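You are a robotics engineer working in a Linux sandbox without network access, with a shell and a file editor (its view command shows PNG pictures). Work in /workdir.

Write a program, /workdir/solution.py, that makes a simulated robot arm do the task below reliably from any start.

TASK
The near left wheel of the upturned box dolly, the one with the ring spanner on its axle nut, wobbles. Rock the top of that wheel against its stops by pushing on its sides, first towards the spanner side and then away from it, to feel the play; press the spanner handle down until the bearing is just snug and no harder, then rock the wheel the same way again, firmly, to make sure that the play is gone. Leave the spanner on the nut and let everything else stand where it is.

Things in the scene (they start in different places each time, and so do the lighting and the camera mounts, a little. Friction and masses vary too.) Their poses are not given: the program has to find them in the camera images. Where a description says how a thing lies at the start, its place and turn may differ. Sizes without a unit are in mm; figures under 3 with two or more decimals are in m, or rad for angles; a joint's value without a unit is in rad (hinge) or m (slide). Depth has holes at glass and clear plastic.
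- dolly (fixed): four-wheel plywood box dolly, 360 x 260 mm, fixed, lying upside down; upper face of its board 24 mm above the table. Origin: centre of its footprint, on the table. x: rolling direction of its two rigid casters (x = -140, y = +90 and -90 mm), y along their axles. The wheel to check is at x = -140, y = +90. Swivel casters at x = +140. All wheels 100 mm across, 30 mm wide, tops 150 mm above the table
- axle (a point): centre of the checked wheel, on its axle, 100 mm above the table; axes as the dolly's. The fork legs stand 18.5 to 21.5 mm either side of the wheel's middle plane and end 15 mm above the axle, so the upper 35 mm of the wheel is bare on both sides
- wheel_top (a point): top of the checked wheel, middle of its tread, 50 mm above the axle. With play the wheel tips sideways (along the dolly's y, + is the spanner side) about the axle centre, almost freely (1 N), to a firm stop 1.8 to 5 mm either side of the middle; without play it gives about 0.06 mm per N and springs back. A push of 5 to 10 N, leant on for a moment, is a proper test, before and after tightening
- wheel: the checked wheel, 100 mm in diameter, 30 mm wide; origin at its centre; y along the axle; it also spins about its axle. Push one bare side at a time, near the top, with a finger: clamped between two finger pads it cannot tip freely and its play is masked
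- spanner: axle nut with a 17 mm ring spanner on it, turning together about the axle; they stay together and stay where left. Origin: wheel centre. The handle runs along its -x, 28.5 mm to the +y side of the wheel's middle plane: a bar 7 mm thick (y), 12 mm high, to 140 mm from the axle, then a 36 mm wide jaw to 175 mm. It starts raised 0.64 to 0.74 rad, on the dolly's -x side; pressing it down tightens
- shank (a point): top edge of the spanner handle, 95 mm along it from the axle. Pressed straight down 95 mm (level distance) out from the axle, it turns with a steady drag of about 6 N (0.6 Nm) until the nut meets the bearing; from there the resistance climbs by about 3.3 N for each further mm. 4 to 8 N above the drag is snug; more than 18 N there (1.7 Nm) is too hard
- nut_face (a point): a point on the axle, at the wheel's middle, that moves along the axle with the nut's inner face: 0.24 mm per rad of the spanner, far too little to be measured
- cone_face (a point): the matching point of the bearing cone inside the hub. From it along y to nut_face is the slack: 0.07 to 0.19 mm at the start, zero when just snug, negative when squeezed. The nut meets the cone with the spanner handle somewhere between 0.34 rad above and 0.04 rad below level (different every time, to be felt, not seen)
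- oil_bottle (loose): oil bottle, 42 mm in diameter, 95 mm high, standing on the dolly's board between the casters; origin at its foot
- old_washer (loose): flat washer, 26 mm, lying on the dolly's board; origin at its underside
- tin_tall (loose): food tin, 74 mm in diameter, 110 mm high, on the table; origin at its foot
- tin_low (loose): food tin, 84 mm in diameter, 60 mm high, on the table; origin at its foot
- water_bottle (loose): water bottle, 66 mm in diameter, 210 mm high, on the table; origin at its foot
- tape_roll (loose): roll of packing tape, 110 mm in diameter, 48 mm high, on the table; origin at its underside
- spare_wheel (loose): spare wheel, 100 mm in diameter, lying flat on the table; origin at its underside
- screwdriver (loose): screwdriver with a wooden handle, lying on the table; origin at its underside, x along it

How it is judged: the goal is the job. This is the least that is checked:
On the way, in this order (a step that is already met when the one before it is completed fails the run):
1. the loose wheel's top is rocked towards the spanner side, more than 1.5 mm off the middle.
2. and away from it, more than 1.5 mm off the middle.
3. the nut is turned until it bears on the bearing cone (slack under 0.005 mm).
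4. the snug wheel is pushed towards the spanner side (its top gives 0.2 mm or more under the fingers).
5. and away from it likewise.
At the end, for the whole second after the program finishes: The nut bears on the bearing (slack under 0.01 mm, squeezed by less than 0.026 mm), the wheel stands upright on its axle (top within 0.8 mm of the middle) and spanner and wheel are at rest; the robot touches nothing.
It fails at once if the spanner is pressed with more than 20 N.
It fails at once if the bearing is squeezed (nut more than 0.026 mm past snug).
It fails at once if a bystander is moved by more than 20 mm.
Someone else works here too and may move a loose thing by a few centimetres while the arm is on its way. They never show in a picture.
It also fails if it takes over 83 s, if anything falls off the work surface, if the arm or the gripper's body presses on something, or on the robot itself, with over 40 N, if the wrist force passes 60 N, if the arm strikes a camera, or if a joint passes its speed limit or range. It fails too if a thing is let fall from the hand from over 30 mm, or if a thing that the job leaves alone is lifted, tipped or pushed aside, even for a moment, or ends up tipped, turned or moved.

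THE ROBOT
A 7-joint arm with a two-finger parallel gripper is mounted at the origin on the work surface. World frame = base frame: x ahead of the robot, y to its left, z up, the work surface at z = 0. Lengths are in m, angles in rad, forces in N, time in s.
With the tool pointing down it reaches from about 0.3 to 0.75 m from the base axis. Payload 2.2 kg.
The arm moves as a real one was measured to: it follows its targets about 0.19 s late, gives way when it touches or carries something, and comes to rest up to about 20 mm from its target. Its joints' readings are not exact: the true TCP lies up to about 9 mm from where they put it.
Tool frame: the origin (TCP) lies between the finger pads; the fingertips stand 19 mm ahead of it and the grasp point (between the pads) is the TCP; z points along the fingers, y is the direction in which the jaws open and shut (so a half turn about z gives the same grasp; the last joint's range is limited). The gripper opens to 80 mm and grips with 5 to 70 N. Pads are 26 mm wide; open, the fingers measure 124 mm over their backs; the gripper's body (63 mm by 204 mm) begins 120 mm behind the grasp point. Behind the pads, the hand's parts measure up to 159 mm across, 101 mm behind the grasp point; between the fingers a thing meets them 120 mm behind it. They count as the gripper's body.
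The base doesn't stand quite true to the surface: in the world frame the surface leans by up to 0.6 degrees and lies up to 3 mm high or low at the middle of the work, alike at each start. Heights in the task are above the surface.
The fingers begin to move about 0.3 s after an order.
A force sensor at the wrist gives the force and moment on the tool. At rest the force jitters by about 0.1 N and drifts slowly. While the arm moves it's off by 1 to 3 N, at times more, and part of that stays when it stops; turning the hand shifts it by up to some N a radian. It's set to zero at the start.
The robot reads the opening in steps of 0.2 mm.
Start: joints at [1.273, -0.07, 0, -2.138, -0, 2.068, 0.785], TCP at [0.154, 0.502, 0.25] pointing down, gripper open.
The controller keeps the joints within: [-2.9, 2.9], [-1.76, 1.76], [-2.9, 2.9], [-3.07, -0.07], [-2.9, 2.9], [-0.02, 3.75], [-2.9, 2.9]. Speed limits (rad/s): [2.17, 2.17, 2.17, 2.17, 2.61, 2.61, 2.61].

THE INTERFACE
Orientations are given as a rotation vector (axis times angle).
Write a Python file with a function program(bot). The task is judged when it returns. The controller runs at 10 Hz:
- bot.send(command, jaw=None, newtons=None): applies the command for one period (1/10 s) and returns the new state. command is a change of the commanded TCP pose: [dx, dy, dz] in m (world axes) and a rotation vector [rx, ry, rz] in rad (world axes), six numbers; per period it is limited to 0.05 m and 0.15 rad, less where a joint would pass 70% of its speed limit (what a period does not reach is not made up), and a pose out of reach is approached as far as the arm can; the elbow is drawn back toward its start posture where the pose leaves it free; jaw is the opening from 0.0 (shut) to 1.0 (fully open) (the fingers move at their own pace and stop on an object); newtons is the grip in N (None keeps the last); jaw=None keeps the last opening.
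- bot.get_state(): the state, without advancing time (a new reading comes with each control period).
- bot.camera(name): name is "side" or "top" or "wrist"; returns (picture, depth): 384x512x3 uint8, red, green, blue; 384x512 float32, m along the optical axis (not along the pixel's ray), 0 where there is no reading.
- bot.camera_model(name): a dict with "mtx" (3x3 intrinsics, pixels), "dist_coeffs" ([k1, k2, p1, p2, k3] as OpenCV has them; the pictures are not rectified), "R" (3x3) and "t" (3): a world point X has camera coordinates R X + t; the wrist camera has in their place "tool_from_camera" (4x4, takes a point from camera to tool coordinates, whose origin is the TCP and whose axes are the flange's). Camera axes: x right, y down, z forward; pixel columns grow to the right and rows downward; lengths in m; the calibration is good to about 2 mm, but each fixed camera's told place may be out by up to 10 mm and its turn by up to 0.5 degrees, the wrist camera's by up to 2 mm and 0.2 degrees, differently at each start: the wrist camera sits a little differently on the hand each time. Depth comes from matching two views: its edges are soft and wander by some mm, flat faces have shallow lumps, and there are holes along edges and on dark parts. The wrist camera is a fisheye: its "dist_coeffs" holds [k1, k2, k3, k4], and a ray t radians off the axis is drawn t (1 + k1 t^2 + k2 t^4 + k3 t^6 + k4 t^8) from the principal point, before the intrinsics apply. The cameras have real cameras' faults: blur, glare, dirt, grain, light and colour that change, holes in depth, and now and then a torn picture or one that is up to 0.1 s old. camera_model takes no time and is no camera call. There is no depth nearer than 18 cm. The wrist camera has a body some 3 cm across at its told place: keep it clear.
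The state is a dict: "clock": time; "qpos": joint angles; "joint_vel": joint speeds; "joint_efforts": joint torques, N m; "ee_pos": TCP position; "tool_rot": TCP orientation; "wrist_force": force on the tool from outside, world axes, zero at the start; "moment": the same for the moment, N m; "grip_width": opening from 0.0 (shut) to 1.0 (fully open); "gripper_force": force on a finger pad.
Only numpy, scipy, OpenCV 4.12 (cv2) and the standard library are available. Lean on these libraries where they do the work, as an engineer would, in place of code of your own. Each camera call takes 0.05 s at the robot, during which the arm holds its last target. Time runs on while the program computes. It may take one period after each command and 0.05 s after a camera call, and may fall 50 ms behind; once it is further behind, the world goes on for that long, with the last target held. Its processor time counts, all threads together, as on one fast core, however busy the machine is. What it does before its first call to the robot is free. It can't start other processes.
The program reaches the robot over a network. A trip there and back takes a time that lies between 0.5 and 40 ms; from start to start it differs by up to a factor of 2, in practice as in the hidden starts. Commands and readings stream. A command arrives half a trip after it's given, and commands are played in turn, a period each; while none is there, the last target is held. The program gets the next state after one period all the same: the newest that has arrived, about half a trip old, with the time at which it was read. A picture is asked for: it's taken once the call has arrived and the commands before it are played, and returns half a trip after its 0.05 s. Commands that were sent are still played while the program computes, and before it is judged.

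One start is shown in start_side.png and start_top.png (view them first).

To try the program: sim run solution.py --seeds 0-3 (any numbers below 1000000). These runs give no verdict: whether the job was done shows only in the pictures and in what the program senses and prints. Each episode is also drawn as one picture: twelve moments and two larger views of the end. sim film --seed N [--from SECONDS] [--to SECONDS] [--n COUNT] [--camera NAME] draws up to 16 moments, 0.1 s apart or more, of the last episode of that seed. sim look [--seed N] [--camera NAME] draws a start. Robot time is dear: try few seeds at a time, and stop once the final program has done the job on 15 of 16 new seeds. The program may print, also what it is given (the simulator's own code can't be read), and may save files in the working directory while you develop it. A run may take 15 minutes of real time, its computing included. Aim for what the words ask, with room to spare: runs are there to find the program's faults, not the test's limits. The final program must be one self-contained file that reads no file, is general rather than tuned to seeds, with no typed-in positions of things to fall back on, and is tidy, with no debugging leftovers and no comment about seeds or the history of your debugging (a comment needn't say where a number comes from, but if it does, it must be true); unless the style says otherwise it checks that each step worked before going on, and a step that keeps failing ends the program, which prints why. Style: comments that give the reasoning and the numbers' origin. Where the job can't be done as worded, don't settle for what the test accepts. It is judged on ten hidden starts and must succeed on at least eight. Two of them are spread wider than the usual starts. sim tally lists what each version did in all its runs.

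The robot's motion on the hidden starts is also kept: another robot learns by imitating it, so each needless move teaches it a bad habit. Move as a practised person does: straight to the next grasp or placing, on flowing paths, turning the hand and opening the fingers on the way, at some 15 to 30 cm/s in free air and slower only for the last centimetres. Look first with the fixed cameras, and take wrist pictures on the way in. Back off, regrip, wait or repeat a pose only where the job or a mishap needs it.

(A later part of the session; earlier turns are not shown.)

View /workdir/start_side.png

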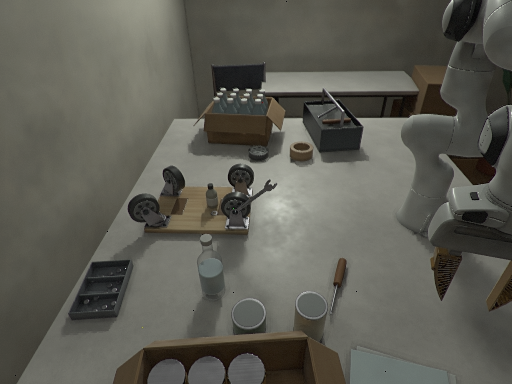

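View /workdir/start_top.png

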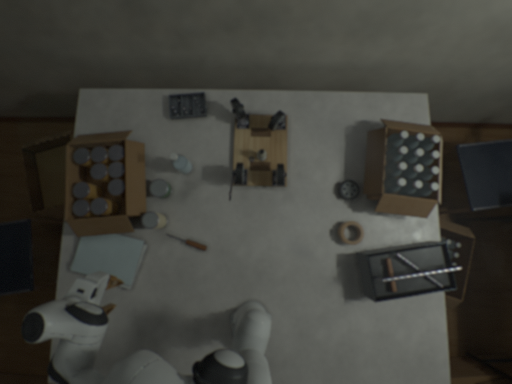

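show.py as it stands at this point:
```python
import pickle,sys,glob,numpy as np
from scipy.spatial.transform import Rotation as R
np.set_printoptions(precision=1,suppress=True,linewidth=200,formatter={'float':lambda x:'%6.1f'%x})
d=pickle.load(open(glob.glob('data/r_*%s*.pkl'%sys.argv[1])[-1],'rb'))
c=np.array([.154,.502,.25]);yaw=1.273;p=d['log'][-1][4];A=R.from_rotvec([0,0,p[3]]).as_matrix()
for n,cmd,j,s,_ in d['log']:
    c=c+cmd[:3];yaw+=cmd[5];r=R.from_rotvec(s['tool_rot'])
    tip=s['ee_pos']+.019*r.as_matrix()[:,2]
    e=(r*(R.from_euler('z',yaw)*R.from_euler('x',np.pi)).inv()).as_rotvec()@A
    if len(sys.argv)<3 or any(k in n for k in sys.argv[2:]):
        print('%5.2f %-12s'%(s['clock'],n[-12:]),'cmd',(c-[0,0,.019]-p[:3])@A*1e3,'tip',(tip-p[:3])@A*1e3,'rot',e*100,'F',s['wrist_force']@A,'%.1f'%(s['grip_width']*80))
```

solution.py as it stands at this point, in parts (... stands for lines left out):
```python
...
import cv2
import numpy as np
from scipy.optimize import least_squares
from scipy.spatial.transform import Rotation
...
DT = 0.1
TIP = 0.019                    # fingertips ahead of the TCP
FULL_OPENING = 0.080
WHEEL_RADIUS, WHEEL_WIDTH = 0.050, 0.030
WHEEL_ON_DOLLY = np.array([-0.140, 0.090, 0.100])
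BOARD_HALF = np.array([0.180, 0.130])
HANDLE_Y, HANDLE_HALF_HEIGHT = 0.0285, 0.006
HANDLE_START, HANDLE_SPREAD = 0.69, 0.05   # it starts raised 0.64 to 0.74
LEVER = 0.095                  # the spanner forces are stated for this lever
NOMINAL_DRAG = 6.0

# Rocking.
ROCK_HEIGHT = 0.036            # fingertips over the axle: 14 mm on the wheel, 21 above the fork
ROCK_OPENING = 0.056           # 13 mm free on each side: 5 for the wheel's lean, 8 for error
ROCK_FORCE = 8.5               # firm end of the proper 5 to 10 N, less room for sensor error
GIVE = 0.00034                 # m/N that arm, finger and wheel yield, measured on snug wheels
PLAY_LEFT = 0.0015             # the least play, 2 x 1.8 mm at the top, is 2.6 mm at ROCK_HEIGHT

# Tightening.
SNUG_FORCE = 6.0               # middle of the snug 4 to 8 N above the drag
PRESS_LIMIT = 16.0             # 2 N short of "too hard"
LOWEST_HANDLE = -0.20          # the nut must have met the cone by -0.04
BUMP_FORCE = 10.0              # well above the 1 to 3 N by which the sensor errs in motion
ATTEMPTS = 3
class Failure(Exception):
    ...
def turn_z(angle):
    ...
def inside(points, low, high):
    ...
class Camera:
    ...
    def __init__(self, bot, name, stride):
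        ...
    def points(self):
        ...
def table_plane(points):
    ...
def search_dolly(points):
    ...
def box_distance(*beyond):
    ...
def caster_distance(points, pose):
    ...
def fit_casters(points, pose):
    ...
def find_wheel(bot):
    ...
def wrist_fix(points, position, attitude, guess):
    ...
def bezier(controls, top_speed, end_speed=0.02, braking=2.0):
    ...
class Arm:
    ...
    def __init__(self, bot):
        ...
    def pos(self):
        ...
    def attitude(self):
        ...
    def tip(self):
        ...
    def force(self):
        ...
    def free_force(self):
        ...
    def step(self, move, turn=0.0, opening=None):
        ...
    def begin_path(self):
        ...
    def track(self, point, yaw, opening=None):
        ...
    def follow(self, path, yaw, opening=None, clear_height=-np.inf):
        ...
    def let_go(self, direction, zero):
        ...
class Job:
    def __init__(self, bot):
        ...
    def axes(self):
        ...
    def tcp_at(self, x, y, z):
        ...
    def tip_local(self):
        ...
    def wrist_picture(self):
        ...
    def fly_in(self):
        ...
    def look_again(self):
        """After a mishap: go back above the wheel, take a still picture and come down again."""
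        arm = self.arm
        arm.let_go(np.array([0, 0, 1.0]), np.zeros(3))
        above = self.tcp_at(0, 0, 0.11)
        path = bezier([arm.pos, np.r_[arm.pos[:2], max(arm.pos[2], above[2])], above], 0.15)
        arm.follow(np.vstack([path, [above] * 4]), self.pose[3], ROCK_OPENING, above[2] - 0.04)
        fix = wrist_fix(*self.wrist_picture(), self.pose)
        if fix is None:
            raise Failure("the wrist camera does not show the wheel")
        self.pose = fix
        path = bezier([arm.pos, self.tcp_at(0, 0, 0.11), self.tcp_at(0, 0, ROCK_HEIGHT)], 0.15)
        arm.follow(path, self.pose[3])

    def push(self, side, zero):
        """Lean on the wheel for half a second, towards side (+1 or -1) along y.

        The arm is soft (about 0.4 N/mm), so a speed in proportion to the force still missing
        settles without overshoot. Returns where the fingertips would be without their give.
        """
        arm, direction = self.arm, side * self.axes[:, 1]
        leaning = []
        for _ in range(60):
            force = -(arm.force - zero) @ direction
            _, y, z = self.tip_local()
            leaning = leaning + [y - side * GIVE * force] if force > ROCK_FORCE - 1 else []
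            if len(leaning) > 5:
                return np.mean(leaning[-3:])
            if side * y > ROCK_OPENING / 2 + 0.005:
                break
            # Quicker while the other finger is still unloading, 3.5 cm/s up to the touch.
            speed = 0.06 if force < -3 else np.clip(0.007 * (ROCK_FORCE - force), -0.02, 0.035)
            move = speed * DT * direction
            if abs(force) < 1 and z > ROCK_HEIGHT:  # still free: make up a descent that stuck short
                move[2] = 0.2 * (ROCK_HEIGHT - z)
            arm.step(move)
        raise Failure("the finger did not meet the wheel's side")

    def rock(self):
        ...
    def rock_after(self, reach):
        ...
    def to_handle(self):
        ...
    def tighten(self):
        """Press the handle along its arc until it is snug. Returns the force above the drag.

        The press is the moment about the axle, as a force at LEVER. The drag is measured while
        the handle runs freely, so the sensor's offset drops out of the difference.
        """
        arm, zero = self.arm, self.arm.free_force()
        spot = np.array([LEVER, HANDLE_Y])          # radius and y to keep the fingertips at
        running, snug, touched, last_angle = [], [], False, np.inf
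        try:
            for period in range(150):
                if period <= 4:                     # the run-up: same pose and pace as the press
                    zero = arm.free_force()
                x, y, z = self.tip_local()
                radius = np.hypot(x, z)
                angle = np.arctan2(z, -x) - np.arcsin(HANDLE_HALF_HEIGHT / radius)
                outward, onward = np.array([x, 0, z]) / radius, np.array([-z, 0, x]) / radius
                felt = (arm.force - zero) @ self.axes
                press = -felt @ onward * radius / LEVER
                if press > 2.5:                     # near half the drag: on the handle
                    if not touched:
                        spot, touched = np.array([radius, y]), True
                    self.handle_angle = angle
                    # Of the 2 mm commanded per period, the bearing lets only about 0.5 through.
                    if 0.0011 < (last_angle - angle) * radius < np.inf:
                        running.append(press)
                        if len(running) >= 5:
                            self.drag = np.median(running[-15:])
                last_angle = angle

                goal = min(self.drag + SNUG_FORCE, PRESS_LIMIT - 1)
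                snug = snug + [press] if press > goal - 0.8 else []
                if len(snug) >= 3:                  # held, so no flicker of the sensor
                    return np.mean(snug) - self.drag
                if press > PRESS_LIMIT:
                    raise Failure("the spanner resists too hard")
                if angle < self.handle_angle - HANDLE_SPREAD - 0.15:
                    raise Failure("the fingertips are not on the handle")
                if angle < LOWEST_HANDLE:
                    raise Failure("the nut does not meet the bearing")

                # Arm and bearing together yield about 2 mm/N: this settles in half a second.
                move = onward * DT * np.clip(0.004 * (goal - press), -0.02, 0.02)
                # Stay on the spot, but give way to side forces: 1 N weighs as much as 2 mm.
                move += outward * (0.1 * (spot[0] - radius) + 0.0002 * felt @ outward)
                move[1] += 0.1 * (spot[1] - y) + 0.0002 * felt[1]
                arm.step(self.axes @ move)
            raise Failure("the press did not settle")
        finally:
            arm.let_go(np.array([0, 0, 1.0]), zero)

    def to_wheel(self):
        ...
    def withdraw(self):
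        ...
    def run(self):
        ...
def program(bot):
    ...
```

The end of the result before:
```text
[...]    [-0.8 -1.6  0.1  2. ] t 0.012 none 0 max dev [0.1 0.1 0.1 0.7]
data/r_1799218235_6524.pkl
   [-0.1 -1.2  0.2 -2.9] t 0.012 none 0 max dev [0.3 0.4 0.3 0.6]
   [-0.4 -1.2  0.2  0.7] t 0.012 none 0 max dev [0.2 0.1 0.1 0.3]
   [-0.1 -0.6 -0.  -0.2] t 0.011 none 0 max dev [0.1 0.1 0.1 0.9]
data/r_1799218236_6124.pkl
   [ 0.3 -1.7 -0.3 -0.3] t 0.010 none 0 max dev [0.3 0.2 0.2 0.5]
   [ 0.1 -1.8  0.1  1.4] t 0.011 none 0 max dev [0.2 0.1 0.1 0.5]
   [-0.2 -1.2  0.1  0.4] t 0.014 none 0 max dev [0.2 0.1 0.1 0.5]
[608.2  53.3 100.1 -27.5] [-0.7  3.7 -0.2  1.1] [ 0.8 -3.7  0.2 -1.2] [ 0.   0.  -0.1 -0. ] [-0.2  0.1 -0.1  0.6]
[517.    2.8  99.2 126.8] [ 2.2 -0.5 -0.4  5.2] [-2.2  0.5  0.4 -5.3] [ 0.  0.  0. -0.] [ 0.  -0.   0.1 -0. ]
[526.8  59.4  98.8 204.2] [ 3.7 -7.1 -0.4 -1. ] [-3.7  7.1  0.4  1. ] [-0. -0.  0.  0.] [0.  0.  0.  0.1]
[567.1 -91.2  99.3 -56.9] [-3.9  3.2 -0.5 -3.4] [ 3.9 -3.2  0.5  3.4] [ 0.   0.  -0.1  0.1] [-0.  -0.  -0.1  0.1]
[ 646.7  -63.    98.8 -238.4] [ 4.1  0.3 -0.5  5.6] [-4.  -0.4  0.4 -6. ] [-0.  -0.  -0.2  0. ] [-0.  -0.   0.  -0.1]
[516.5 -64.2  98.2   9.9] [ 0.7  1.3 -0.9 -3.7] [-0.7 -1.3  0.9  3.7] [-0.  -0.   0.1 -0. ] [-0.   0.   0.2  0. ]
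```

```bash
cd /workdir; (cat solution.py; cat <<'E'

_wf=wrist_fix; _n=[0,0]
def wrist_fix(*a):
    _n[0]+=1; p=_wf(*a)
    if _n[0]<=3 and p is not None: p=p+[0,.024,0,0]
    return p
_th=Job.to_handle; _ti=Job.tighten
def th(self):
    global HANDLE_Y, LOWEST_HANDLE
    _n[1]+=1
    HANDLE_Y=.056 if _n[1]==1 else .0285
    LOWEST_HANDLE=.4 if _n[1]==2 else -.2
    _th(self)
Job.to_handle=th
E
cat wrap.py) > fault.py; sim run fault.py --seeds 5; OMP_NUM_THREADS=1 python3 an.py 1
```

```text
seed 5: ran (54.33 s, 0.23 s of it while the program computed)
  peaks (forces smoothed over 0.04 s; joint_speed as a share of its limit): {'wrist_N': 17.37, 'joint_speed': 0.55}
  printed:
    Looking again: what the fingers rocked is not as wide as the wheel.
    Play before: 3.6 mm.
    Not tightened: the fingertips are not on the handle.
    Play after: 4.0 mm.
    Not tightened: the nut does not meet the bearing.
    Play after: 2.0 mm.
    Snug at 0.10 rad, 5.7 N above a drag of 5.4 N.
    Play after: -0.7 mm.
    Done: the bearing is snug and the play is gone.
    log 1799218456_5224
seed 5 drawn, picture: /workdir/pics/film_15_5.png
1 run
5224 pose [522. -71.  99.  -7.] fixed-final [-6.  7. -1. 18.] Ffree max 8.2
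numpy/_core/fromnumeric.py:3860: RuntimeWarning: Mean of empty slice.
  return _methods._mean(a, axis=axis, dtype=dtype,
numpy/_core/_methods.py:136: RuntimeWarning: invalid value encountered in divide
  ret = um.true_divide(
Traceback (most recent call last):
  File "/workdir/an.py", line 17, in <module>
    c=np.polyfit(fy[m],sd*tip[I,1][m],1)
TypeError: expected non-empty vector for x
```

```bash
cd /workdir; python3 show.py 5224 | awk '$1>3.9 && $1<14' | cut -c1-150; python3 show.py 5224 | awk '$1>39 && $1<53' | cut -c1-150 | awk 'NR%2'
```

View /workdir/pics/film_15_5.png

```text
 3.94 after/fly_in cmd [   8.6   25.2   69.7] tip [  -1.0   24.1   75.3] rot [  -1.6    2.4   -0.7] F [   0.4   -0.4    0.0] 56.0
 4.04 after/fly_in cmd [   8.3   24.9   64.0] tip [   0.2   23.1   70.8] rot [  -1.7    2.5   -0.8] F [   1.5   -1.0    0.9] 56.0
 4.14 after/fly_in cmd [   7.7   24.7   58.4] tip [   1.6   22.3   66.6] rot [  -1.7    2.4   -0.9] F [   0.3   -0.5   -0.2] 56.0
 4.24 after/fly_in cmd [   6.9   24.7   53.0] tip [   2.4   21.8   61.6] rot [  -1.8    2.4   -0.9] F [   1.8   -0.2    0.3] 56.0
 4.34 after/fly_in cmd [   6.0   24.8   48.0] tip [   2.4   21.5   56.0] rot [  -1.8    2.5   -0.9] F [   1.3   -0.2    1.2] 56.0
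 4.44 after/fly_in cmd [   5.0   25.0   43.7] tip [   1.8   21.4   50.4] rot [  -1.8    2.5   -0.9] F [   1.3    0.3    0.5] 56.0
 4.54 after/fly_in cmd [   4.2   25.2   40.3] tip [   2.8   21.4   48.0] rot [  -1.9    2.2   -0.9] F [  -0.5   -0.6    8.2] 56.0
 4.64 after/fly_in cmd [   3.2   25.4   37.6] tip [   3.7   21.3   48.1] rot [  -1.8    1.8   -0.9] F [  -0.1   -0.3    7.4] 56.0
 4.74 er/rock/push cmd [   3.2   28.9   35.2] tip [   4.1   21.2   47.6] rot [  -1.8    1.6   -0.9] F [  -0.7   -0.3   10.2] 56.0
 4.84 er/rock/push cmd [   3.2   32.4   32.9] tip [   4.6   21.6   47.3] rot [  -1.8    1.4   -0.8] F [  -1.0   -1.2   10.8] 56.0
 4.94 er/rock/push cmd [   3.2   35.9   30.7] tip [   6.3   25.1   47.2] rot [  -1.5    0.9   -0.5] F [   0.7   -0.8    8.6] 56.0
 5.04 er/rock/push cmd [   3.2   39.4   28.5] tip [   8.4   27.3   46.4] rot [  -1.5   -0.0   -0.0] F [   2.2   -2.7    9.6] 56.0
 5.14 er/rock/push cmd [   3.2   42.9   28.5] tip [  10.0   27.6   45.9] rot [  -1.5   -0.7    0.0] F [   2.4   -3.8   10.6] 56.0
 5.24 er/rock/push cmd [   3.2   46.4   28.5] tip [  11.0   28.6   45.6] rot [  -1.5   -1.1    0.2] F [   2.1   -5.0   10.6] 56.0
 5.34 er/rock/push cmd [   3.2   49.0   28.5] tip [  11.7   30.3   45.4] rot [  -1.5   -1.3    0.5] F [   2.6   -4.8    9.4] 56.0
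 5.44 er/rock/push cmd [   3.2   51.8   28.5] tip [  11.9   32.8   45.1] rot [  -1.4   -1.3    1.0] F [   2.4   -5.1    9.1] 56.0
 5.54 er/rock/push cmd [   3.2   54.3   28.5] tip [  12.0   35.7   44.8] rot [  -1.4   -1.3    1.2] F [   2.6   -7.0    9.5] 56.0
 5.64 er/rock/push cmd [   3.2   55.6   28.5] tip [  12.1   35.7   44.7] rot [  -1.4   -1.3    1.1] F [   2.1   -7.3   10.5] 56.0
 5.74 er/rock/push cmd [   3.2   56.6   28.5] tip [  12.1   36.0   44.6] rot [  -1.3   -1.3    1.0] F [   2.2   -8.6   10.7] 56.0
 5.84 er/rock/push cmd [   3.2   56.6   28.5] tip [  12.2   36.0   44.6] rot [  -1.3   -1.4    0.9] F [   2.2   -8.9   11.0] 56.2
 5.94 er/rock/push cmd [   3.2   56.5   28.5] tip [  12.2   36.0   44.6] rot [  -1.3   -1.4    0.9] F [   2.1   -8.8   11.1] 56.2
 6.04 er/rock/push cmd [   3.2   56.5   28.5] tip [  12.2   36.0   44.6] rot [  -1.3   -1.4    0.9] F [   2.3   -9.0   11.2] 56.2
 6.14 er/rock/push cmd [   3.2   56.4   28.5] tip [  12.2   36.0   44.5] rot [  -1.3   -1.4    0.9] F [   2.1   -8.6   11.5] 56.2
 6.24 er/rock/push cmd [   3.2   56.5   28.5] tip [  12.2   36.0   44.5] rot [  -1.3   -1.4    0.8] F [   1.9   -8.8   11.6] 56.2
 6.34 er/rock/push cmd [   3.2   50.5   28.5] tip [  12.2   36.0   44.5] rot [  -1.3   -1.4    0.8] F [   2.0   -8.6   11.8] 56.2
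 6.44 er/rock/push cmd [   3.2   44.5   28.5] tip [  12.3   35.5   44.5] rot [  -1.3   -1.4    0.7] F [   2.5   -5.8   11.0] 56.0
 6.54 er/rock/push cmd [   3.2   38.5   28.5] tip [  12.3   34.8   44.5] rot [  -1.3   -1.4    0.6] F [   2.9   -3.5   10.5] 56.0
 6.64 er/rock/push cmd [   3.2   32.5   28.5] tip [  12.4   33.8   44.5] rot [  -1.3   -1.4    0.4] F [   3.0   -1.4   10.6] 56.0
 6.74 er/rock/push cmd [   3.2   29.0   28.5] tip [  12.4   32.3   44.5] rot [  -1.3   -1.5    0.1] F [   2.6   -0.1   10.9] 56.0
 6.84 er/rock/push cmd [   3.2   25.5   26.9] tip [  12.5   31.0   44.6] rot [  -1.3   -1.5   -0.1] F [   3.2    0.7   10.3] 56.0
 6.94 er/rock/push cmd [   3.2   22.0   25.2] tip [  12.6   28.8   44.6] rot [  -1.2   -1.6   -0.4] F [   2.9    1.1   10.0] 56.0
 7.04 er/rock/push cmd [   3.3   18.5   25.2] tip [  12.6   25.2   44.5] rot [  -1.3   -1.7   -0.5] F [   3.2    3.3   10.9] 56.0
 7.14 er/rock/push cmd [   3.3   15.0   25.2] tip [  12.6   25.2   44.4] rot [  -0.9   -1.7   -0.6] F [   2.4    3.7   12.0] 56.0
 7.24 er/rock/push cmd [   3.3   11.8   25.2] tip [  12.6   24.9   44.4] rot [  -0.8   -1.7   -0.5] F [   2.3    5.1   12.5] 56.0
 7.34 er/rock/push cmd [   3.3    9.6   25.2] tip [  12.6   24.7   44.3] rot [  -0.6   -1.7   -0.4] F [   2.0    6.2   13.1] 56.0
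 7.44 er/rock/push cmd [   3.3    8.2   25.2] tip [  12.6   24.5   44.3] rot [  -0.3   -1.8   -0.4] F [   2.1    6.9   13.9] 56.0
 7.54 er/rock/push cmd [   3.3    7.2   25.2] tip [  12.6   24.5   44.3] rot [  -0.1   -1.8   -0.4] F [   1.9    7.6   14.5] 56.0
 7.64 er/rock/push cmd [   3.3    6.8   25.2] tip [  12.6   24.4   44.3] rot [   0.0   -1.8   -0.4] F [   2.1    8.0   14.6] 56.0
 7.74 er/rock/push cmd [   3.3    6.6   25.2] tip [  12.6   24.4   44.3] rot [   0.1   -1.8   -0.4] F [   1.7    8.2   14.7] 56.0
 7.84 er/rock/push cmd [   3.3    6.5   25.2] tip [  12.6   24.4   44.3] rot [   0.2   -1.8   -0.4] F [   1.7    8.1   14.8] 56.0
 7.94 er/rock/push cmd [   3.3    6.4   25.2] tip [  12.6   24.4   44.3] rot [   0.2   -1.8   -0.4] F [   1.8    8.1   14.9] 56.0
 8.04 er/rock/push cmd [   3.3    6.3   25.2] tip [  12.6   24.4   44.3] rot [   0.2   -1.8   -0.4] F [   1.6    8.2   15.0] 56.0
 8.14 /rock/let_go cmd [   3.3   12.3   25.2] tip [  12.7   24.4   44.3] rot [   0.2   -1.8   -0.4] F [   1.7    8.0   14.8] 56.0
 8.24 /rock/let_go cmd [   3.3   18.3   25.2] tip [  12.7   24.9   44.3] rot [   0.3   -1.8   -0.4] F [   1.5    5.3   14.8] 56.0
 8.34 /rock/let_go cmd [   3.2   24.3   25.2] tip [  12.7   25.4   44.3] rot [   0.3   -1.8   -0.3] F [   1.5    3.1   14.8] 56.0
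 8.44 /rock/let_go cmd [   3.2   30.3   25.2] tip [  13.0   26.1   44.4] rot [   0.3   -1.9   -0.1] F [   2.8    0.6   12.3] 56.0
 8.54 again/let_go cmd [   3.2   30.3   31.2] tip [  13.5   27.1   44.5] rot [   0.3   -2.0    0.0] F [   3.2   -1.1   10.8] 56.0
 8.64 again/let_go cmd [   3.2   30.3   37.2] tip [  13.6   28.0   44.5] rot [   0.3   -2.0    0.2] F [   3.2   -1.1   10.7] 56.0
 8.74 again/let_go cmd [   3.2   30.3   43.2] tip [  13.9   28.7   44.8] rot [   0.3   -2.1    0.3] F [   3.2   -1.2    9.5] 56.0
 8.84 again/let_go cmd [   3.2   30.3   49.2] tip [  14.3   29.1   45.7] rot [   0.4   -2.3    0.4] F [   2.1   -0.9    7.2] 56.0
 8.94 again/let_go cmd [   3.2   30.3   55.2] tip [  13.9   29.4   46.7] rot [   0.4   -2.2    0.4] F [   2.2   -0.9    5.6] 56.0
 9.04 again/let_go cmd [   3.2   30.3   61.2] tip [  11.9   29.7   48.1] rot [   0.5   -1.7    0.5] F [   1.3   -0.6    3.5] 56.0
 9.14 again/let_go cmd [   3.2   30.3   67.2] tip [   9.1   30.0   49.9] rot [   0.6   -0.9    0.5] F [   1.0   -0.7    1.7] 56.0
 9.24 again/follow cmd [   3.2   30.3   72.2] tip [   6.1   30.6   51.6] rot [   0.7   -0.1    0.5] F [   0.4   -0.4    0.4] 56.0
 9.34 again/follow cmd [   3.7   30.0   81.8] tip [   4.6   31.3   54.5] rot [   0.8    0.4    0.6] F [   1.2    0.3   -0.0] 56.0
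 9.44 again/follow cmd [   4.4   29.4   92.4] tip [   4.2   31.7   59.7] rot [   0.9    0.6    0.7] F [   0.3    0.0   -0.6] 56.0
 9.54 again/follow cmd [   4.8   28.4  100.7] tip [   4.7   31.7   67.9] rot [   1.0    0.7    0.7] F [   0.7   -0.6   -1.1] 56.0
 9.64 again/follow cmd [   4.9   27.3  107.4] tip [   5.6   31.2   78.0] rot [   1.0    0.6    0.6] F [   0.9   -0.6    0.3] 56.0
 9.74 again/follow cmd [   4.5   26.1  113.0] tip [   6.2   30.4   87.8] rot [   1.1    0.4    0.4] F [   1.7   -0.8    0.3] 56.0
 9.84 again/follow cmd [   3.6   24.8  117.2] tip [   6.4   29.5   95.7] rot [   1.2    0.3    0.2] F [   0.3   -0.5    0.6] 56.0
 9.94 again/follow cmd [   2.2   23.4  120.1] tip [   6.0   28.4  101.5] rot [   1.2    0.3    0.0] F [   0.4   -0.2   -0.1] 56.0
10.04 again/follow cmd [   0.3   21.8  121.7] tip [   5.2   27.2  105.6] rot [   1.3    0.3   -0.2] F [   0.6   -0.4    0.7] 56.0
10.14 again/follow cmd [  -1.8   20.3  121.9] tip [   4.0   25.9  108.2] rot [   1.3    0.4   -0.4] F [   1.1   -0.0    0.0] 56.0
10.24 again/follow cmd [  -2.1   20.2  121.8] tip [   2.9   24.4  109.9] rot [   1.3    0.4   -0.7] F [   0.6   -0.6   -0.2] 56.0
10.34 again/follow cmd [  -2.5   20.1  121.7] tip [   2.2   23.0  111.0] rot [   1.2    0.5   -0.9] F [   0.7   -0.3    0.4] 56.0
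10.44 again/follow cmd [  -3.3   20.0  121.5] tip [   2.0   22.5  111.3] rot [   1.2    0.5   -1.0] F [   0.7   -0.2    0.1] 56.0
10.54 again/follow cmd [  -4.0   20.1  121.3] tip [   1.8   22.4  111.3] rot [   1.2    0.5   -1.0] F [   0.8   -0.1    0.1] 56.0
10.71 again/follow cmd [  -4.4   15.2  120.1] tip [   1.7   22.6  111.3] rot [   1.2    0.6   -0.8] F [   0.8   -0.1    0.0] 56.0
10.81 again/follow cmd [  -5.0    7.9  113.6] tip [   1.6   21.6  111.3] rot [   1.2    0.6   -0.9] F [   1.2    0.5   -0.2] 56.0
10.91 again/follow cmd [  -5.4    2.1   99.9] tip [   0.4   18.1  110.4] rot [   1.1    0.8   -1.2] F [   0.5    0.0    0.6] 56.0
11.01 again/follow cmd [  -5.4   -0.7   87.2] tip [  -3.5   12.7  106.5] rot [   1.1    1.5   -1.5] F [   0.6   -0.1    0.9] 56.0
11.11 again/follow cmd [  -4.4   -2.6   76.3] tip [  -6.8    7.1   98.3] rot [   1.1    1.8   -1.7] F [   1.0    0.0    0.6] 56.0
11.21 again/follow cmd [  -2.8   -3.9   66.1] tip [  -8.5    3.2   86.8] rot [   1.1    2.0   -1.8] F [   0.9   -0.8   -0.4] 56.0
11.31 again/follow cmd [  -0.8   -4.6   57.5] tip [  -8.7    1.1   74.6] rot [   1.0    2.1   -1.7] F [   0.6    0.7   -0.7] 56.0
11.41 again/follow cmd [   1.2   -5.0   50.4] tip [  -7.7   -0.0   63.5] rot [   0.9    2.3   -1.7] F [   0.6   -0.2    0.0] 56.0
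11.51 again/follow cmd [   3.0   -5.2   45.0] tip [  -6.1   -0.7   54.1] rot [   0.8    2.4   -1.6] F [   0.6   -0.2   -0.5] 56.0
11.61 again/follow cmd [   4.4   -5.2   41.2] tip [  -4.2   -1.3   46.7] rot [   0.7    2.4   -1.6] F [   1.4    0.4    0.1] 56.0
11.71 again/follow cmd [   5.4   -5.1   38.6] tip [  -2.6   -1.7   41.0] rot [   0.7    2.4   -1.6] F [   0.7   -0.7    0.2] 56.0
11.81 again/follow cmd [   5.9   -4.9   38.3] tip [  -1.6   -2.1   36.9] rot [   0.6    2.4   -1.6] F [   0.2   -0.7   -0.4] 56.0
11.91 er/rock/push cmd [   5.9   -1.4   38.1] tip [  -1.0   -2.3   34.3] rot [   0.6    2.5   -1.6] F [   0.8   -0.8   -0.3] 56.0
12.01 er/rock/push cmd [   5.9    2.1   38.1] tip [  -0.7   -2.0   33.3] rot [   0.6    2.5   -1.5] F [   0.8   -0.4   -0.2] 56.0
12.11 er/rock/push cmd [   5.9    5.6   38.1] tip [  -0.4   -0.2   33.2] rot [   0.6    2.4   -1.2] F [   1.4   -0.4    0.2] 56.0
12.21 er/rock/push cmd [   5.9    9.1   38.1] tip [  -0.0    2.7   33.2] rot [   0.6    2.4   -0.6] F [   1.1   -0.5    0.6] 56.0
12.31 er/rock/push cmd [   5.9   12.6   38.1] tip [   0.3    5.8   33.2] rot [   0.7    2.4   -0.1] F [   0.5    0.0   -0.0] 56.0
12.41 er/rock/push cmd [   5.9   16.1   38.1] tip [   0.7    8.8   33.2] rot [   0.7    2.4    0.5] F [   1.0   -0.4    0.4] 56.0
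12.51 er/rock/push cmd [   5.9   19.6   38.1] tip [   1.0   11.8   33.2] rot [   0.7    2.4    0.8] F [   0.6   -0.5   -0.1] 56.0
12.61 er/rock/push cmd [   5.9   23.1   38.1] tip [   1.3   14.5   33.2] rot [   0.8    2.4    0.9] F [   0.3   -1.5    1.7] 56.0
12.71 er/rock/push cmd [   5.9   26.6   38.1] tip [   1.9   16.0   33.3] rot [   0.8    2.3    0.8] F [   0.2   -2.2    1.6] 56.0
12.81 er/rock/push cmd [   5.9   30.1   38.1] tip [   2.3   16.6   33.4] rot [   0.6    2.2    0.6] F [   0.3   -4.0    1.9] 56.0
12.91 er/rock/push cmd [   5.9   33.5   38.1] tip [   2.4   16.9   33.4] rot [   0.5    2.2    0.5] F [   0.4   -5.0    1.5] 56.0
13.01 er/rock/push cmd [   5.9   36.3   38.1] tip [   2.4   17.2   33.4] rot [   0.2    2.2    0.4] F [   0.1   -6.4    1.6] 56.0
13.11 er/rock/push cmd [   5.9   38.1   38.1] tip [   2.5   17.4   33.4] rot [  -0.1    2.2    0.3] F [   0.3   -7.1    0.8] 56.0
13.21 er/rock/push cmd [   5.9   39.3   38.1] tip [   2.5   17.6   33.4] rot [  -0.4    2.3    0.3] F [   0.5   -7.8    0.3] 56.0
13.31 er/rock/push cmd [   5.9   40.1   38.1] tip [   2.5   17.7   33.4] rot [  -0.5    2.3    0.2] F [   0.6   -8.4    0.0] 56.0
13.41 er/rock/push cmd [   5.9   40.5   38.1] tip [   2.5   17.7   33.4] rot [  -0.6    2.3    0.2] F [   0.7   -8.7   -0.1] 56.2
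13.51 er/rock/push cmd [   5.9   40.7   38.1] tip [   2.5   17.7   33.4] rot [  -0.7    2.3    0.2] F [   0.7   -8.9   -0.2] 56.2
13.61 er/rock/push cmd [   5.9   40.7   38.1] tip [   2.5   17.7   33.4] rot [  -0.8    2.3    0.2] F [   0.8   -8.8   -0.4] 56.2
13.71 er/rock/push cmd [   5.9   40.8   38.1] tip [   2.5   17.8   33.4] rot [  -0.8    2.3    0.2] F [   0.7   -8.9   -0.5] 56.2
13.81 er/rock/push cmd [   5.9   40.8   38.1] tip [   2.5   17.8   33.4] rot [  -0.8    2.3    0.2] F [   0.9   -9.0   -0.5] 56.2
13.91 er/rock/push cmd [   5.9   34.8   38.1] tip [   2.5   17.8   33.4] rot [  -0.8    2.3    0.2] F [   0.8   -9.0   -0.4] 56.2
39.01 /rock/let_go cmd [  10.5  -28.3   39.4] tip [   2.5  -16.8   34.9] rot [   1.1    2.0   -0.2] F [   0.2    7.9    1.3] 56.2
39.21 /rock/let_go cmd [  10.5  -16.3   39.4] tip [   2.7  -15.4   34.8] rot [   1.1    2.1    0.0] F [   0.1    2.7    0.5] 56.0
39.41 andle/follow cmd [  10.0   -8.0   43.8] tip [   2.9  -13.8   34.6] rot [   1.2    2.1    0.3] F [   0.6   -0.7    0.4] 56.0
39.61 andle/follow cmd [   6.1   -0.7   67.1] tip [   4.6   -9.2   35.7] rot [   1.1    1.9   -6.3] F [   1.0   -0.1   -0.5] 56.0
39.81 andle/follow cmd [ -10.3    8.0   93.4] tip [   7.0   -1.0   50.6] rot [   0.9    1.3  -26.8] F [  -0.0    0.1   -1.5] 56.0
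40.01 andle/follow cmd [ -38.3   17.4  100.0] tip [  -2.3    7.5   79.3] rot [   0.8    1.2  -31.7] F [  -0.3    0.9    1.9] 42.1
40.21 andle/follow cmd [ -58.5   23.4   93.8] tip [ -24.7   16.2   93.0] rot [   0.6    1.0  -32.5] F [   0.9   -0.6    0.9] 22.3
40.41 andle/follow cmd [ -72.5   26.8   82.4] tip [ -52.2   24.7   87.6] rot [   0.4    2.8  -32.7] F [  -1.1   -1.5    0.0] 2.9
40.61 andle/follow cmd [ -79.5   27.6   71.8] tip [ -70.1   28.1   76.1] rot [   0.3    3.5  -32.4] F [  -0.1    0.1    0.1] 0.4
40.81 andle/follow cmd [ -80.7   27.5   64.7] tip [ -79.2   28.6   64.9] rot [   0.7    3.5  -12.8] F [  -0.3   -0.5    0.8] 0.4
41.01 andle/follow cmd [ -79.1   27.5   61.6] tip [ -82.2   28.6   58.1] rot [   0.9    3.2   -4.4] F [   0.5   -0.9    0.0] 0.4
41.21 run/tighten  cmd [ -80.4   27.4   57.6] tip [ -82.4   28.7   56.1] rot [   0.9    2.9   -2.4] F [   0.1   -0.0    0.3] 0.4
41.41 run/tighten  cmd [ -81.9   27.4   53.8] tip [ -83.3   28.8   53.6] rot [   0.8    2.7   -2.0] F [   0.1   -0.1    0.4] 0.4
41.61 run/tighten  cmd [ -83.2   27.2   49.9] tip [ -85.1   29.0   50.1] rot [   0.8    2.6   -1.9] F [  -0.1   -0.5    0.1] 0.4
41.81 run/tighten  cmd [ -84.6   27.0   46.1] tip [ -86.9   29.2   46.7] rot [   0.8    2.5   -1.8] F [   0.3   -0.3   -0.0] 0.4
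42.01 run/tighten  cmd [ -85.7   26.9   42.1] tip [ -88.5   29.3   43.4] rot [   0.8    2.4   -1.8] F [  -0.2   -0.5    0.4] 0.4
42.21 run/tighten  cmd [ -86.9   26.6   38.3] tip [ -88.8   29.4   41.2] rot [   0.8    2.1   -1.7] F [  -0.4   -0.4    2.8] 0.4
42.41 run/tighten  cmd [ -88.7   26.4   34.7] tip [ -88.2   29.3   40.5] rot [   0.8    1.7   -1.7] F [  -0.4   -0.2    4.6] 0.4
42.61 run/tighten  cmd [ -91.4   26.3   31.5] tip [ -87.7   29.3   39.7] rot [   0.7    1.4   -1.7] F [  -0.8   -0.1    6.7] 0.4
42.81 run/tighten  cmd [ -94.4   26.3   28.5] tip [ -88.9   29.4   37.2] rot [   0.7    1.2   -1.6] F [  -0.7   -0.2    6.4] 0.4
43.01 run/tighten  cmd [ -97.0   26.3   25.2] tip [ -90.5   29.4   33.9] rot [   0.7    1.0   -1.6] F [   0.7    0.2    5.6] 0.4
43.21 run/tighten  cmd [ -98.9   26.3   21.7] tip [ -91.8   29.4   30.7] rot [   0.7    0.7   -1.6] F [   1.2    0.1    5.8] 0.4
43.41 run/tighten  cmd [-100.4   26.3   17.9] tip [ -92.9   29.4   27.7] rot [   0.7    0.4   -1.5] F [   1.2    0.2    5.3] 0.4
43.61 run/tighten  cmd [-101.5   26.5   14.1] tip [ -93.9   29.4   25.0] rot [   0.6    0.0   -1.5] F [   1.8    0.2    5.3] 0.4
43.81 run/tighten  cmd [-102.2   26.6   10.2] tip [ -94.8   29.5   22.3] rot [   0.6   -0.3   -1.5] F [   1.9    0.4    5.3] 0.4
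44.01 run/tighten  cmd [-102.8   26.7    6.2] tip [ -95.5   29.5   19.0] rot [   0.6   -0.5   -1.5] F [   2.0    0.3    6.0] 0.4
44.21 run/tighten  cmd [-103.3   26.8    2.8] tip [ -95.6   29.6   17.4] rot [   0.5   -0.6   -1.5] F [   1.0    0.2    8.9] 0.4
44.41 run/tighten  cmd [-103.9   26.9    1.0] tip [ -95.7   29.6   16.6] rot [   0.5   -0.8   -1.5] F [   0.5    0.2   10.0] 0.4
44.61 run/tighten  cmd [-104.6   27.0   -0.1] tip [ -95.8   29.6   16.1] rot [   0.4   -1.0   -1.4] F [   0.7    0.4   11.2] 0.4
44.81 run/tighten  cmd [-105.1   27.1   -0.3] tip [ -95.8   29.6   15.7] rot [   0.4   -1.1   -1.4] F [   0.4    0.5   11.6] 0.4
45.01 ghten/let_go cmd [-105.1   27.1   11.7] tip [ -95.8   29.6   15.7] rot [   0.4   -1.1   -1.4] F [   0.4    0.4   11.1] 0.4
45.21 ghten/let_go cmd [-105.1   27.1   23.7] tip [ -95.7   29.6   16.5] rot [   0.4   -1.2   -1.4] F [   0.4    0.5    5.5] 0.4
45.41 wheel/follow cmd [-105.0   27.1   34.7] tip [ -98.7   29.3   18.0] rot [   0.4   -0.4   -1.4] F [   1.0   -0.4    0.7] 0.4
45.61 wheel/follow cmd [ -99.0   26.1   58.5] tip [-103.9   28.2   23.3] rot [   0.6    0.8   18.4] F [  -0.2   -0.0   -0.6] 0.4
45.81 wheel/follow cmd [ -81.9   23.1   84.8] tip [ -99.3   24.5   44.4] rot [   0.3    0.9   29.9] F [  -0.9   -0.5   -0.6] 5.1
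46.01 wheel/follow cmd [ -57.2   18.4  105.1] tip [ -83.9   20.1   74.2] rot [  -0.7    0.2   32.2] F [   1.7    0.2   -0.9] 24.3
46.21 wheel/follow cmd [ -27.3   11.9  111.9] tip [ -63.8   15.2  100.2] rot [  -1.5   -0.9   32.5] F [   0.7    0.2    1.0] 44.2
46.41 wheel/follow cmd [  -1.2    5.7   96.2] tip [ -36.7    9.7  109.5] rot [  -1.6   -1.5   32.5] F [   0.7    0.9    2.0] 55.6
46.61 wheel/follow cmd [   8.6    3.1   73.9] tip [ -15.6    5.5   94.5] rot [  -0.5    0.3   21.8] F [   1.8   -0.4   -0.2] 56.0
46.81 wheel/follow cmd [  13.0    1.1   58.2] tip [  -3.6    4.2   68.8] rot [   0.4    1.8    6.6] F [   1.3   -0.5    0.2] 56.0
47.01 wheel/follow cmd [  13.5   -0.8   50.0] tip [   2.1    4.0   50.9] rot [   0.7    2.3    2.4] F [   0.6   -0.9   -0.8] 56.0
47.21 wheel/follow cmd [  11.8   -2.6   45.9] tip [   4.0    2.9   43.4] rot [   0.8    2.4    1.5] F [   0.3   -0.2   -0.8] 56.0
47.41 wheel/follow cmd [   9.5   -3.7   43.0] tip [   4.5    0.5   41.1] rot [   0.9    2.3    1.1] F [   0.8    0.2   -0.3] 56.0
47.61 er/rock/push cmd [   9.5    3.3   41.1] tip [   4.6   -0.8   39.7] rot [   0.9    2.3    0.8] F [   0.5    0.2    0.1] 56.0
47.81 er/rock/push cmd [   9.5   10.3   39.8] tip [   4.8    1.5   38.1] rot [   0.9    2.4    0.9] F [   0.8   -0.9   -0.1] 56.0
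48.01 er/rock/push cmd [   9.5   17.3   39.1] tip [   4.9    8.6   36.6] rot [   0.8    2.4    1.0] F [   0.4   -0.3    0.1] 56.0
48.21 er/rock/push cmd [   9.5   24.3   39.0] tip [   5.7   14.5   36.1] rot [   0.7    2.2    0.9] F [   0.6   -4.1    0.5] 56.0
48.41 er/rock/push cmd [   9.5   30.4   39.0] tip [   5.9   14.8   36.1] rot [   0.5    2.2    0.6] F [   0.4   -5.7    0.6] 56.0
48.61 er/rock/push cmd [   9.5   33.8   39.0] tip [   6.0   15.4   36.0] rot [  -0.0    2.3    0.4] F [   0.2   -7.4    1.0] 56.0
48.81 er/rock/push cmd [   9.5   35.0   39.0] tip [   6.1   15.6   36.0] rot [  -0.4    2.3    0.4] F [   0.1   -8.5    0.9] 56.0
49.01 er/rock/push cmd [   9.5   35.0   39.0] tip [   6.1   15.6   35.9] rot [  -0.5    2.3    0.3] F [  -0.0   -8.6    0.7] 56.2
49.21 er/rock/push cmd [   9.5   35.2   39.0] tip [   6.1   15.6   35.9] rot [  -0.6    2.3    0.3] F [   0.2   -8.5    0.6] 56.2
49.41 er/rock/push cmd [   9.5   23.2   39.0] tip [   6.0   15.0   35.9] rot [  -0.6    2.3    0.2] F [   0.6   -6.1    0.5] 56.0
49.61 er/rock/push cmd [   9.5   11.2   39.0] tip [   5.7   13.5   35.8] rot [  -0.6    2.3   -0.0] F [   0.9   -1.2   -0.1] 56.0
49.81 er/rock/push cmd [   9.5    4.2   39.0] tip [   5.3    9.7   35.7] rot [  -0.7    2.3   -0.7] F [   0.8   -0.8    0.8] 56.0
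50.01 er/rock/push cmd [   9.5   -2.8   39.0] tip [   4.4    2.9   35.6] rot [  -0.8    2.4   -1.1] F [   0.8   -0.3    0.4] 56.0
50.21 er/rock/push cmd [   9.5   -9.8   39.0] tip [   3.5   -3.3   35.3] rot [  -0.8    2.4   -1.0] F [   0.1   -0.5    0.1] 56.0
50.41 er/rock/push cmd [   9.5  -16.8   39.0] tip [   2.7   -9.2   35.1] rot [  -0.9    2.5   -1.0] F [   0.5   -0.3    0.5] 56.0
50.61 er/rock/push cmd [   9.5  -23.8   39.0] tip [   2.2  -14.2   34.9] rot [  -0.7    2.4   -0.9] F [   0.5    2.6    1.1] 56.0
50.81 er/rock/push cmd [   9.5  -30.8   39.0] tip [   2.1  -14.5   34.9] rot [  -0.4    2.4   -0.6] F [   1.0    4.3    0.8] 56.0
51.01 er/rock/push cmd [   9.5  -35.8   39.0] tip [   2.0  -15.1   34.9] rot [   0.3    2.3   -0.5] F [   0.8    6.5    0.5] 56.0
51.21 er/rock/push cmd [   9.5  -38.0   39.0] tip [   1.9  -15.4   34.8] rot [   0.8    2.2   -0.4] F [   1.0    7.4    0.7] 56.0
51.41 er/rock/push cmd [   9.5  -39.2   39.0] tip [   2.0  -15.6   34.7] rot [   1.0    2.2   -0.3] F [   0.8    8.1    0.7] 56.2
51.61 er/rock/push cmd [   9.5  -39.4   39.0] tip [   2.0  -15.7   34.7] rot [   1.1    2.2   -0.3] F [   0.8    8.5    1.0] 56.2
51.81 /rock/let_go cmd [   9.5  -33.3   39.0] tip [   2.0  -15.7   34.7] rot [   1.2    2.2   -0.3] F [   0.9    8.5    0.7] 56.2
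52.01 /rock/let_go cmd [   9.5  -21.3   39.0] tip [   2.1  -15.0   34.7] rot [   1.2    2.2   -0.1] F [   0.4    5.5    0.3] 56.0
52.21 /rock/let_go cmd [   9.5   -9.3   39.0] tip [   2.2  -13.6   34.5] rot [   1.2    2.2    0.1] F [   0.4    0.8   -0.2] 56.0
52.41 hdraw/follow cmd [   8.1   -2.3   52.0] tip [   2.6  -10.7   34.4] rot [   1.2    2.2    0.5] F [   0.5   -0.3    0.1] 56.0
52.61 hdraw/follow cmd [   6.4    1.9   82.1] tip [   6.4   -4.3   39.7] rot [   1.1    1.4    0.8] F [  -0.4   -1.2   -1.6] 56.0
52.81 hdraw/follow cmd [   3.0    1.9  104.1] tip [   8.3    0.5   65.4] rot [   1.0    0.9    1.0] F [   0.4    0.2    0.1] 56.0
```

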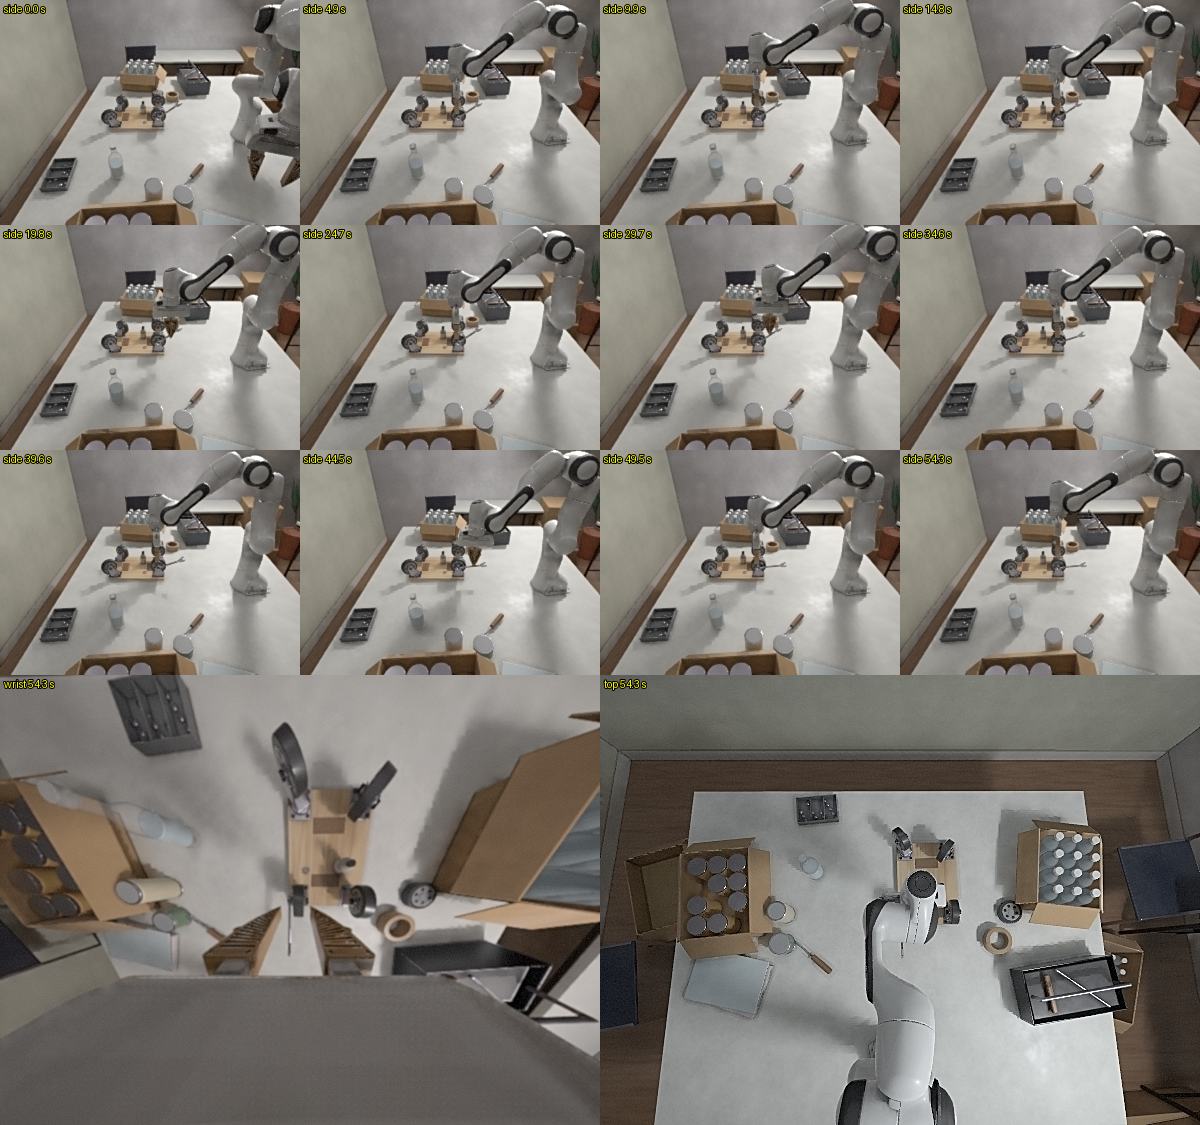

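```bash
cd /workdir; python3 - <<'E'
s=open('solution.py').read()
def r(a,b):
    global s
    assert s.count(a)==1,a
    s=s.replace(a,b)
r("GIVE = 0.00034                 #","GIVE = 0.0003                  #")
r("""            if abs(force) < 1 and z > ROCK_HEIGHT:  # still free: make up a descent that stuck short
                move[2] = 0.2 * (ROCK_HEIGHT - z)
""","""            if abs(force) < 1:                      # not yet at the wheel's side
                if min(f[2] for f in arm.forces[-2:]) > BUMP_FORCE / 2:
                    raise Failure("a finger stands on the tread")
                move[2] = 0.2 * min(ROCK_HEIGHT - z, 0)     # make up a descent that stuck short
""")
r("""        arm, zero = self.arm, self.arm.free_force()
""","""        arm = self.arm
""")
r("0.0011 < (last_angle - angle) * radius < np.inf","(last_angle - angle) * radius > 0.0011")
r("[], [], False, np.inf","[], [], False, self.handle_angle")
open('solution.py','w').write(s)
E
cat solution.py wrap.py > dev.py; sim run dev.py --seeds 100-105 | grep -v drawn; OMP_NUM_THREADS=1 python3 an.py 6
```

```text
seed 100: ran (26.41 s, 0.28 s of it while the program computed)
  peaks (forces smoothed over 0.04 s; joint_speed as a share of its limit): {'wrist_N': 10.98, 'joint_speed': 0.57}
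  printed:
    Play before: 4.1 mm.
    Snug at 0.21 rad, 5.5 N above a drag of 5.7 N.
    Play after: 0.3 mm.
    Done: the bearing is snug and the play is gone.
    log 1799218511_5865
seed 101: ran (27.5 s, 0.27 s of it while the program computed)
  peaks (forces smoothed over 0.04 s; joint_speed as a share of its limit): {'wrist_N': 11.33, 'joint_speed': 0.56}
  printed:
    Play before: 5.0 mm.
    Snug at -0.07 rad, 5.6 N above a drag of 5.3 N.
    Play after: -0.0 mm.
    Done: the bearing is snug and the play is gone.
    log 1799218511_5542
seed 102: ran (25.69 s, 0.28 s of it while the program computed)
  peaks (forces smoothed over 0.04 s; joint_speed as a share of its limit): {'wrist_N': 11.14, 'joint_speed': 0.54}
  printed:
    Play before: 4.1 mm.
    Snug at 0.13 rad, 5.4 N above a drag of 5.5 N.
    Play after: -0.1 mm.
    Done: the bearing is snug and the play is gone.
    log 1799218510_5547
seed 103: ran (26.8 s, 0.28 s of it while the program computed)
  peaks (forces smoothed over 0.04 s; joint_speed as a share of its limit): {'wrist_N': 11.03, 'joint_speed': 0.54}
  printed:
    Play before: 4.5 mm.
    Snug at 0.02 rad, 5.6 N above a drag of 5.8 N.
    Play after: -0.0 mm.
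    Done: the bearing is snug and the play is gone.
    log 1799218511_6168
seed 104: ran (27.36 s, 0.21 s of it while the program computed)
  peaks (forces smoothed over 0.04 s; joint_speed as a share of its limit): {'wrist_N': 11.66, 'joint_speed': 0.58}
  printed:
    Play before: 5.0 mm.
    Snug at -0.05 rad, 5.5 N above a drag of 5.7 N.
    Play after: 0.1 mm.
    Done: the bearing is snug and the play is gone.
    log 1799218535_5512
seed 105: ran (26.83 s, 0.22 s of it while the program computed)
  peaks (forces smoothed over 0.04 s; joint_speed as a share of its limit): {'wrist_N': 10.9, 'joint_speed': 0.54}
  printed:
    Play before: 5.0 mm.
    Snug at 0.05 rad, 5.4 N above a drag of 5.6 N.
    Play after: 0.6 mm.
    Done: the bearing is snug and the play is gone.
    log 1799218538_6578
6 run
5547 pose [ 555.  -21.   97. -136.] fixed-final [ 0.  6.  1. 27.] Ffree max 2.4
   push  | F 8.3 (11>5N) tip [-1.6 17.5 34.4] slope 0.25 y0 15.4 | F 8.4 (8>5N) tip [  1.7 -17.8  33.4] slope 0.22 y0 15.9
   press start a 0.82 contact a 0.672 (n=12) r 95.6 y 28.1 end a 0.125 r 96.3 y 28.7 max press 11.1 |F| 11.0 n 53 [ 5.2  5.9  5.6  5.6  5.5  5.7  5.6  6.8  8.   8.9  9.3 10.1 10.4 10.8 11.1 11. ]
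   push  | F 8.9 (11>5N) tip [ 3.4 15.6 35.7] slope 0.27 y0 13.2 | F 8.4 (8>5N) tip [  6.3 -15.6  35.2] slope 0.26 y0 13.4
5542 pose [ 554. -169.  100.   38.] fixed-final [ 1.  4. -0. 16.] Ffree max 2.6
   push  | F 8.2 (10>5N) tip [ 5.7 18.1 30.7] slope 0.19 y0 16.5 | F 8.8 (10>5N) tip [ -1.5 -18.2  33.1] slope 0.18 y0 16.6
   press start a 0.81 contact a 0.710 (n=10) r 94.7 y 30.3 end a -0.070 r 95.5 y 31.1 max press 11.0 |F| 11.1 n 61 [ 5.5  5.4  5.2  5.5  5.3  5.4  5.6  6.7  8.3  8.8  9.4 10.1 10.4 10.9 10.8 11. ]
   push  | F 8.6 (11>5N) tip [ 8.2 15.7 33.9] slope 0.29 y0 13.3 | F 8.8 (9>5N) tip [  2.3 -15.7  33.8] slope 0.28 y0 13.2
5865 pose [ 587. -149.  100.  114.] fixed-final [ 3. -1. -2. 19.] Ffree max 3.1
   push  | F 8.0 (12>5N) tip [ 5.2 17.5 31. ] slope 0.27 y0 15.4 | F 8.8 (9>5N) tip [ -1.4 -17.7  33.1] slope 0.26 y0 15.5
   press start a 0.81 contact a 0.681 (n=11) r 95.1 y 30.2 end a 0.207 r 95.7 y 30.7 max press 11.4 |F| 11.3 n 49 [ 5.4  5.5  5.5  5.5  5.6  5.9  6.7  7.7  8.6  9.1  9.6 10.3 10.5 10.9 11.3 11.4]
   push  | F 8.6 (11>5N) tip [ 8.4 15.8 33.4] slope 0.32 y0 13.2 | F 8.6 (9>5N) tip [  3.1 -15.8  33.8] slope 0.30 y0 13.2
6168 pose [ 617.   15.   99. -222.] fixed-final [-7. 22.  1. 37.] Ffree max 2.5
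   push  | F 8.2 (12>5N) tip [-2.2 17.8 33.4] slope 0.21 y0 16.1 | F 8.6 (9>5N) tip [  5.6 -17.8  31. ] slope 0.21 y0 16.1
   press start a 0.83 contact a 0.639 (n=13) r 95.7 y 27.7 end a 0.024 r 97.0 y 28.1 max press 11.4 |F| 11.2 n 60 [ 6.3  5.6  5.8  5.7  5.9  7.3  8.7  9.3  9.8 10.1 10.5 10.8 10.9 11.3 11.4 11.4]
   push  | F 8.8 (12>5N) tip [ 3.9 15.7 35.3] slope 0.29 y0 13.2 | F 8.4 (9>5N) tip [ 10.5 -15.6  32.9] slope 0.25 y0 13.5
5512 pose [ 551. -155.  100.  232.] fixed-final [-8.  9. -2. 38.] Ffree max 2.7
   push  | F 8.1 (11>5N) tip [ 8.1 18.  29.3] slope 0.23 y0 16.2 | F 8.7 (9>5N) tip [  2.2 -18.2  32.7] slope 0.19 y0 16.5
   press start a 0.82 contact a 0.697 (n=10) r 94.9 y 29.1 end a -0.047 r 95.7 y 29.7 max press 11.3 |F| 11.3 n 60 [ 5.6  5.5  5.7  5.8  5.6  5.7  6.3  7.9  8.8  9.4 10.  10.5 10.9 11.1 11.3 11.2]
   push  | F 8.3 (10>5N) tip [ 9.6 15.7 33.4] slope 0.28 y0 13.4 | F 8.8 (9>5N) tip [  4.7 -15.7  33.3] slope 0.28 y0 13.2
6578 pose [658.  77.  99. -11.] fixed-final [ 1. 10. -1.  4.] Ffree max 3.1
   push  | F 8.5 (11>5N) tip [-2.7 18.3 33.4] slope 0.23 y0 16.3 | F 8.2 (10>5N) tip [  2.7 -17.8  32.5] slope 0.21 y0 16.2
   press start a 0.82 contact a 0.690 (n=11) r 95.7 y 28.0 end a 0.051 r 97.4 y 28.4 max press 11.3 |F| 11.0 n 58 [ 5.4  5.8  5.5  5.8  5.6  6.   7.3  8.5  8.9  9.3  9.9 10.5 10.7 11.1 11.1 11.3]
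   push  | F 8.4 (11>5N) tip [ 3.4 15.9 35.9] slope 0.30 y0 13.4 | F 8.2 (10>5N) tip [  7.8 -15.9  34.9] slope 0.33 y0 13.2
```

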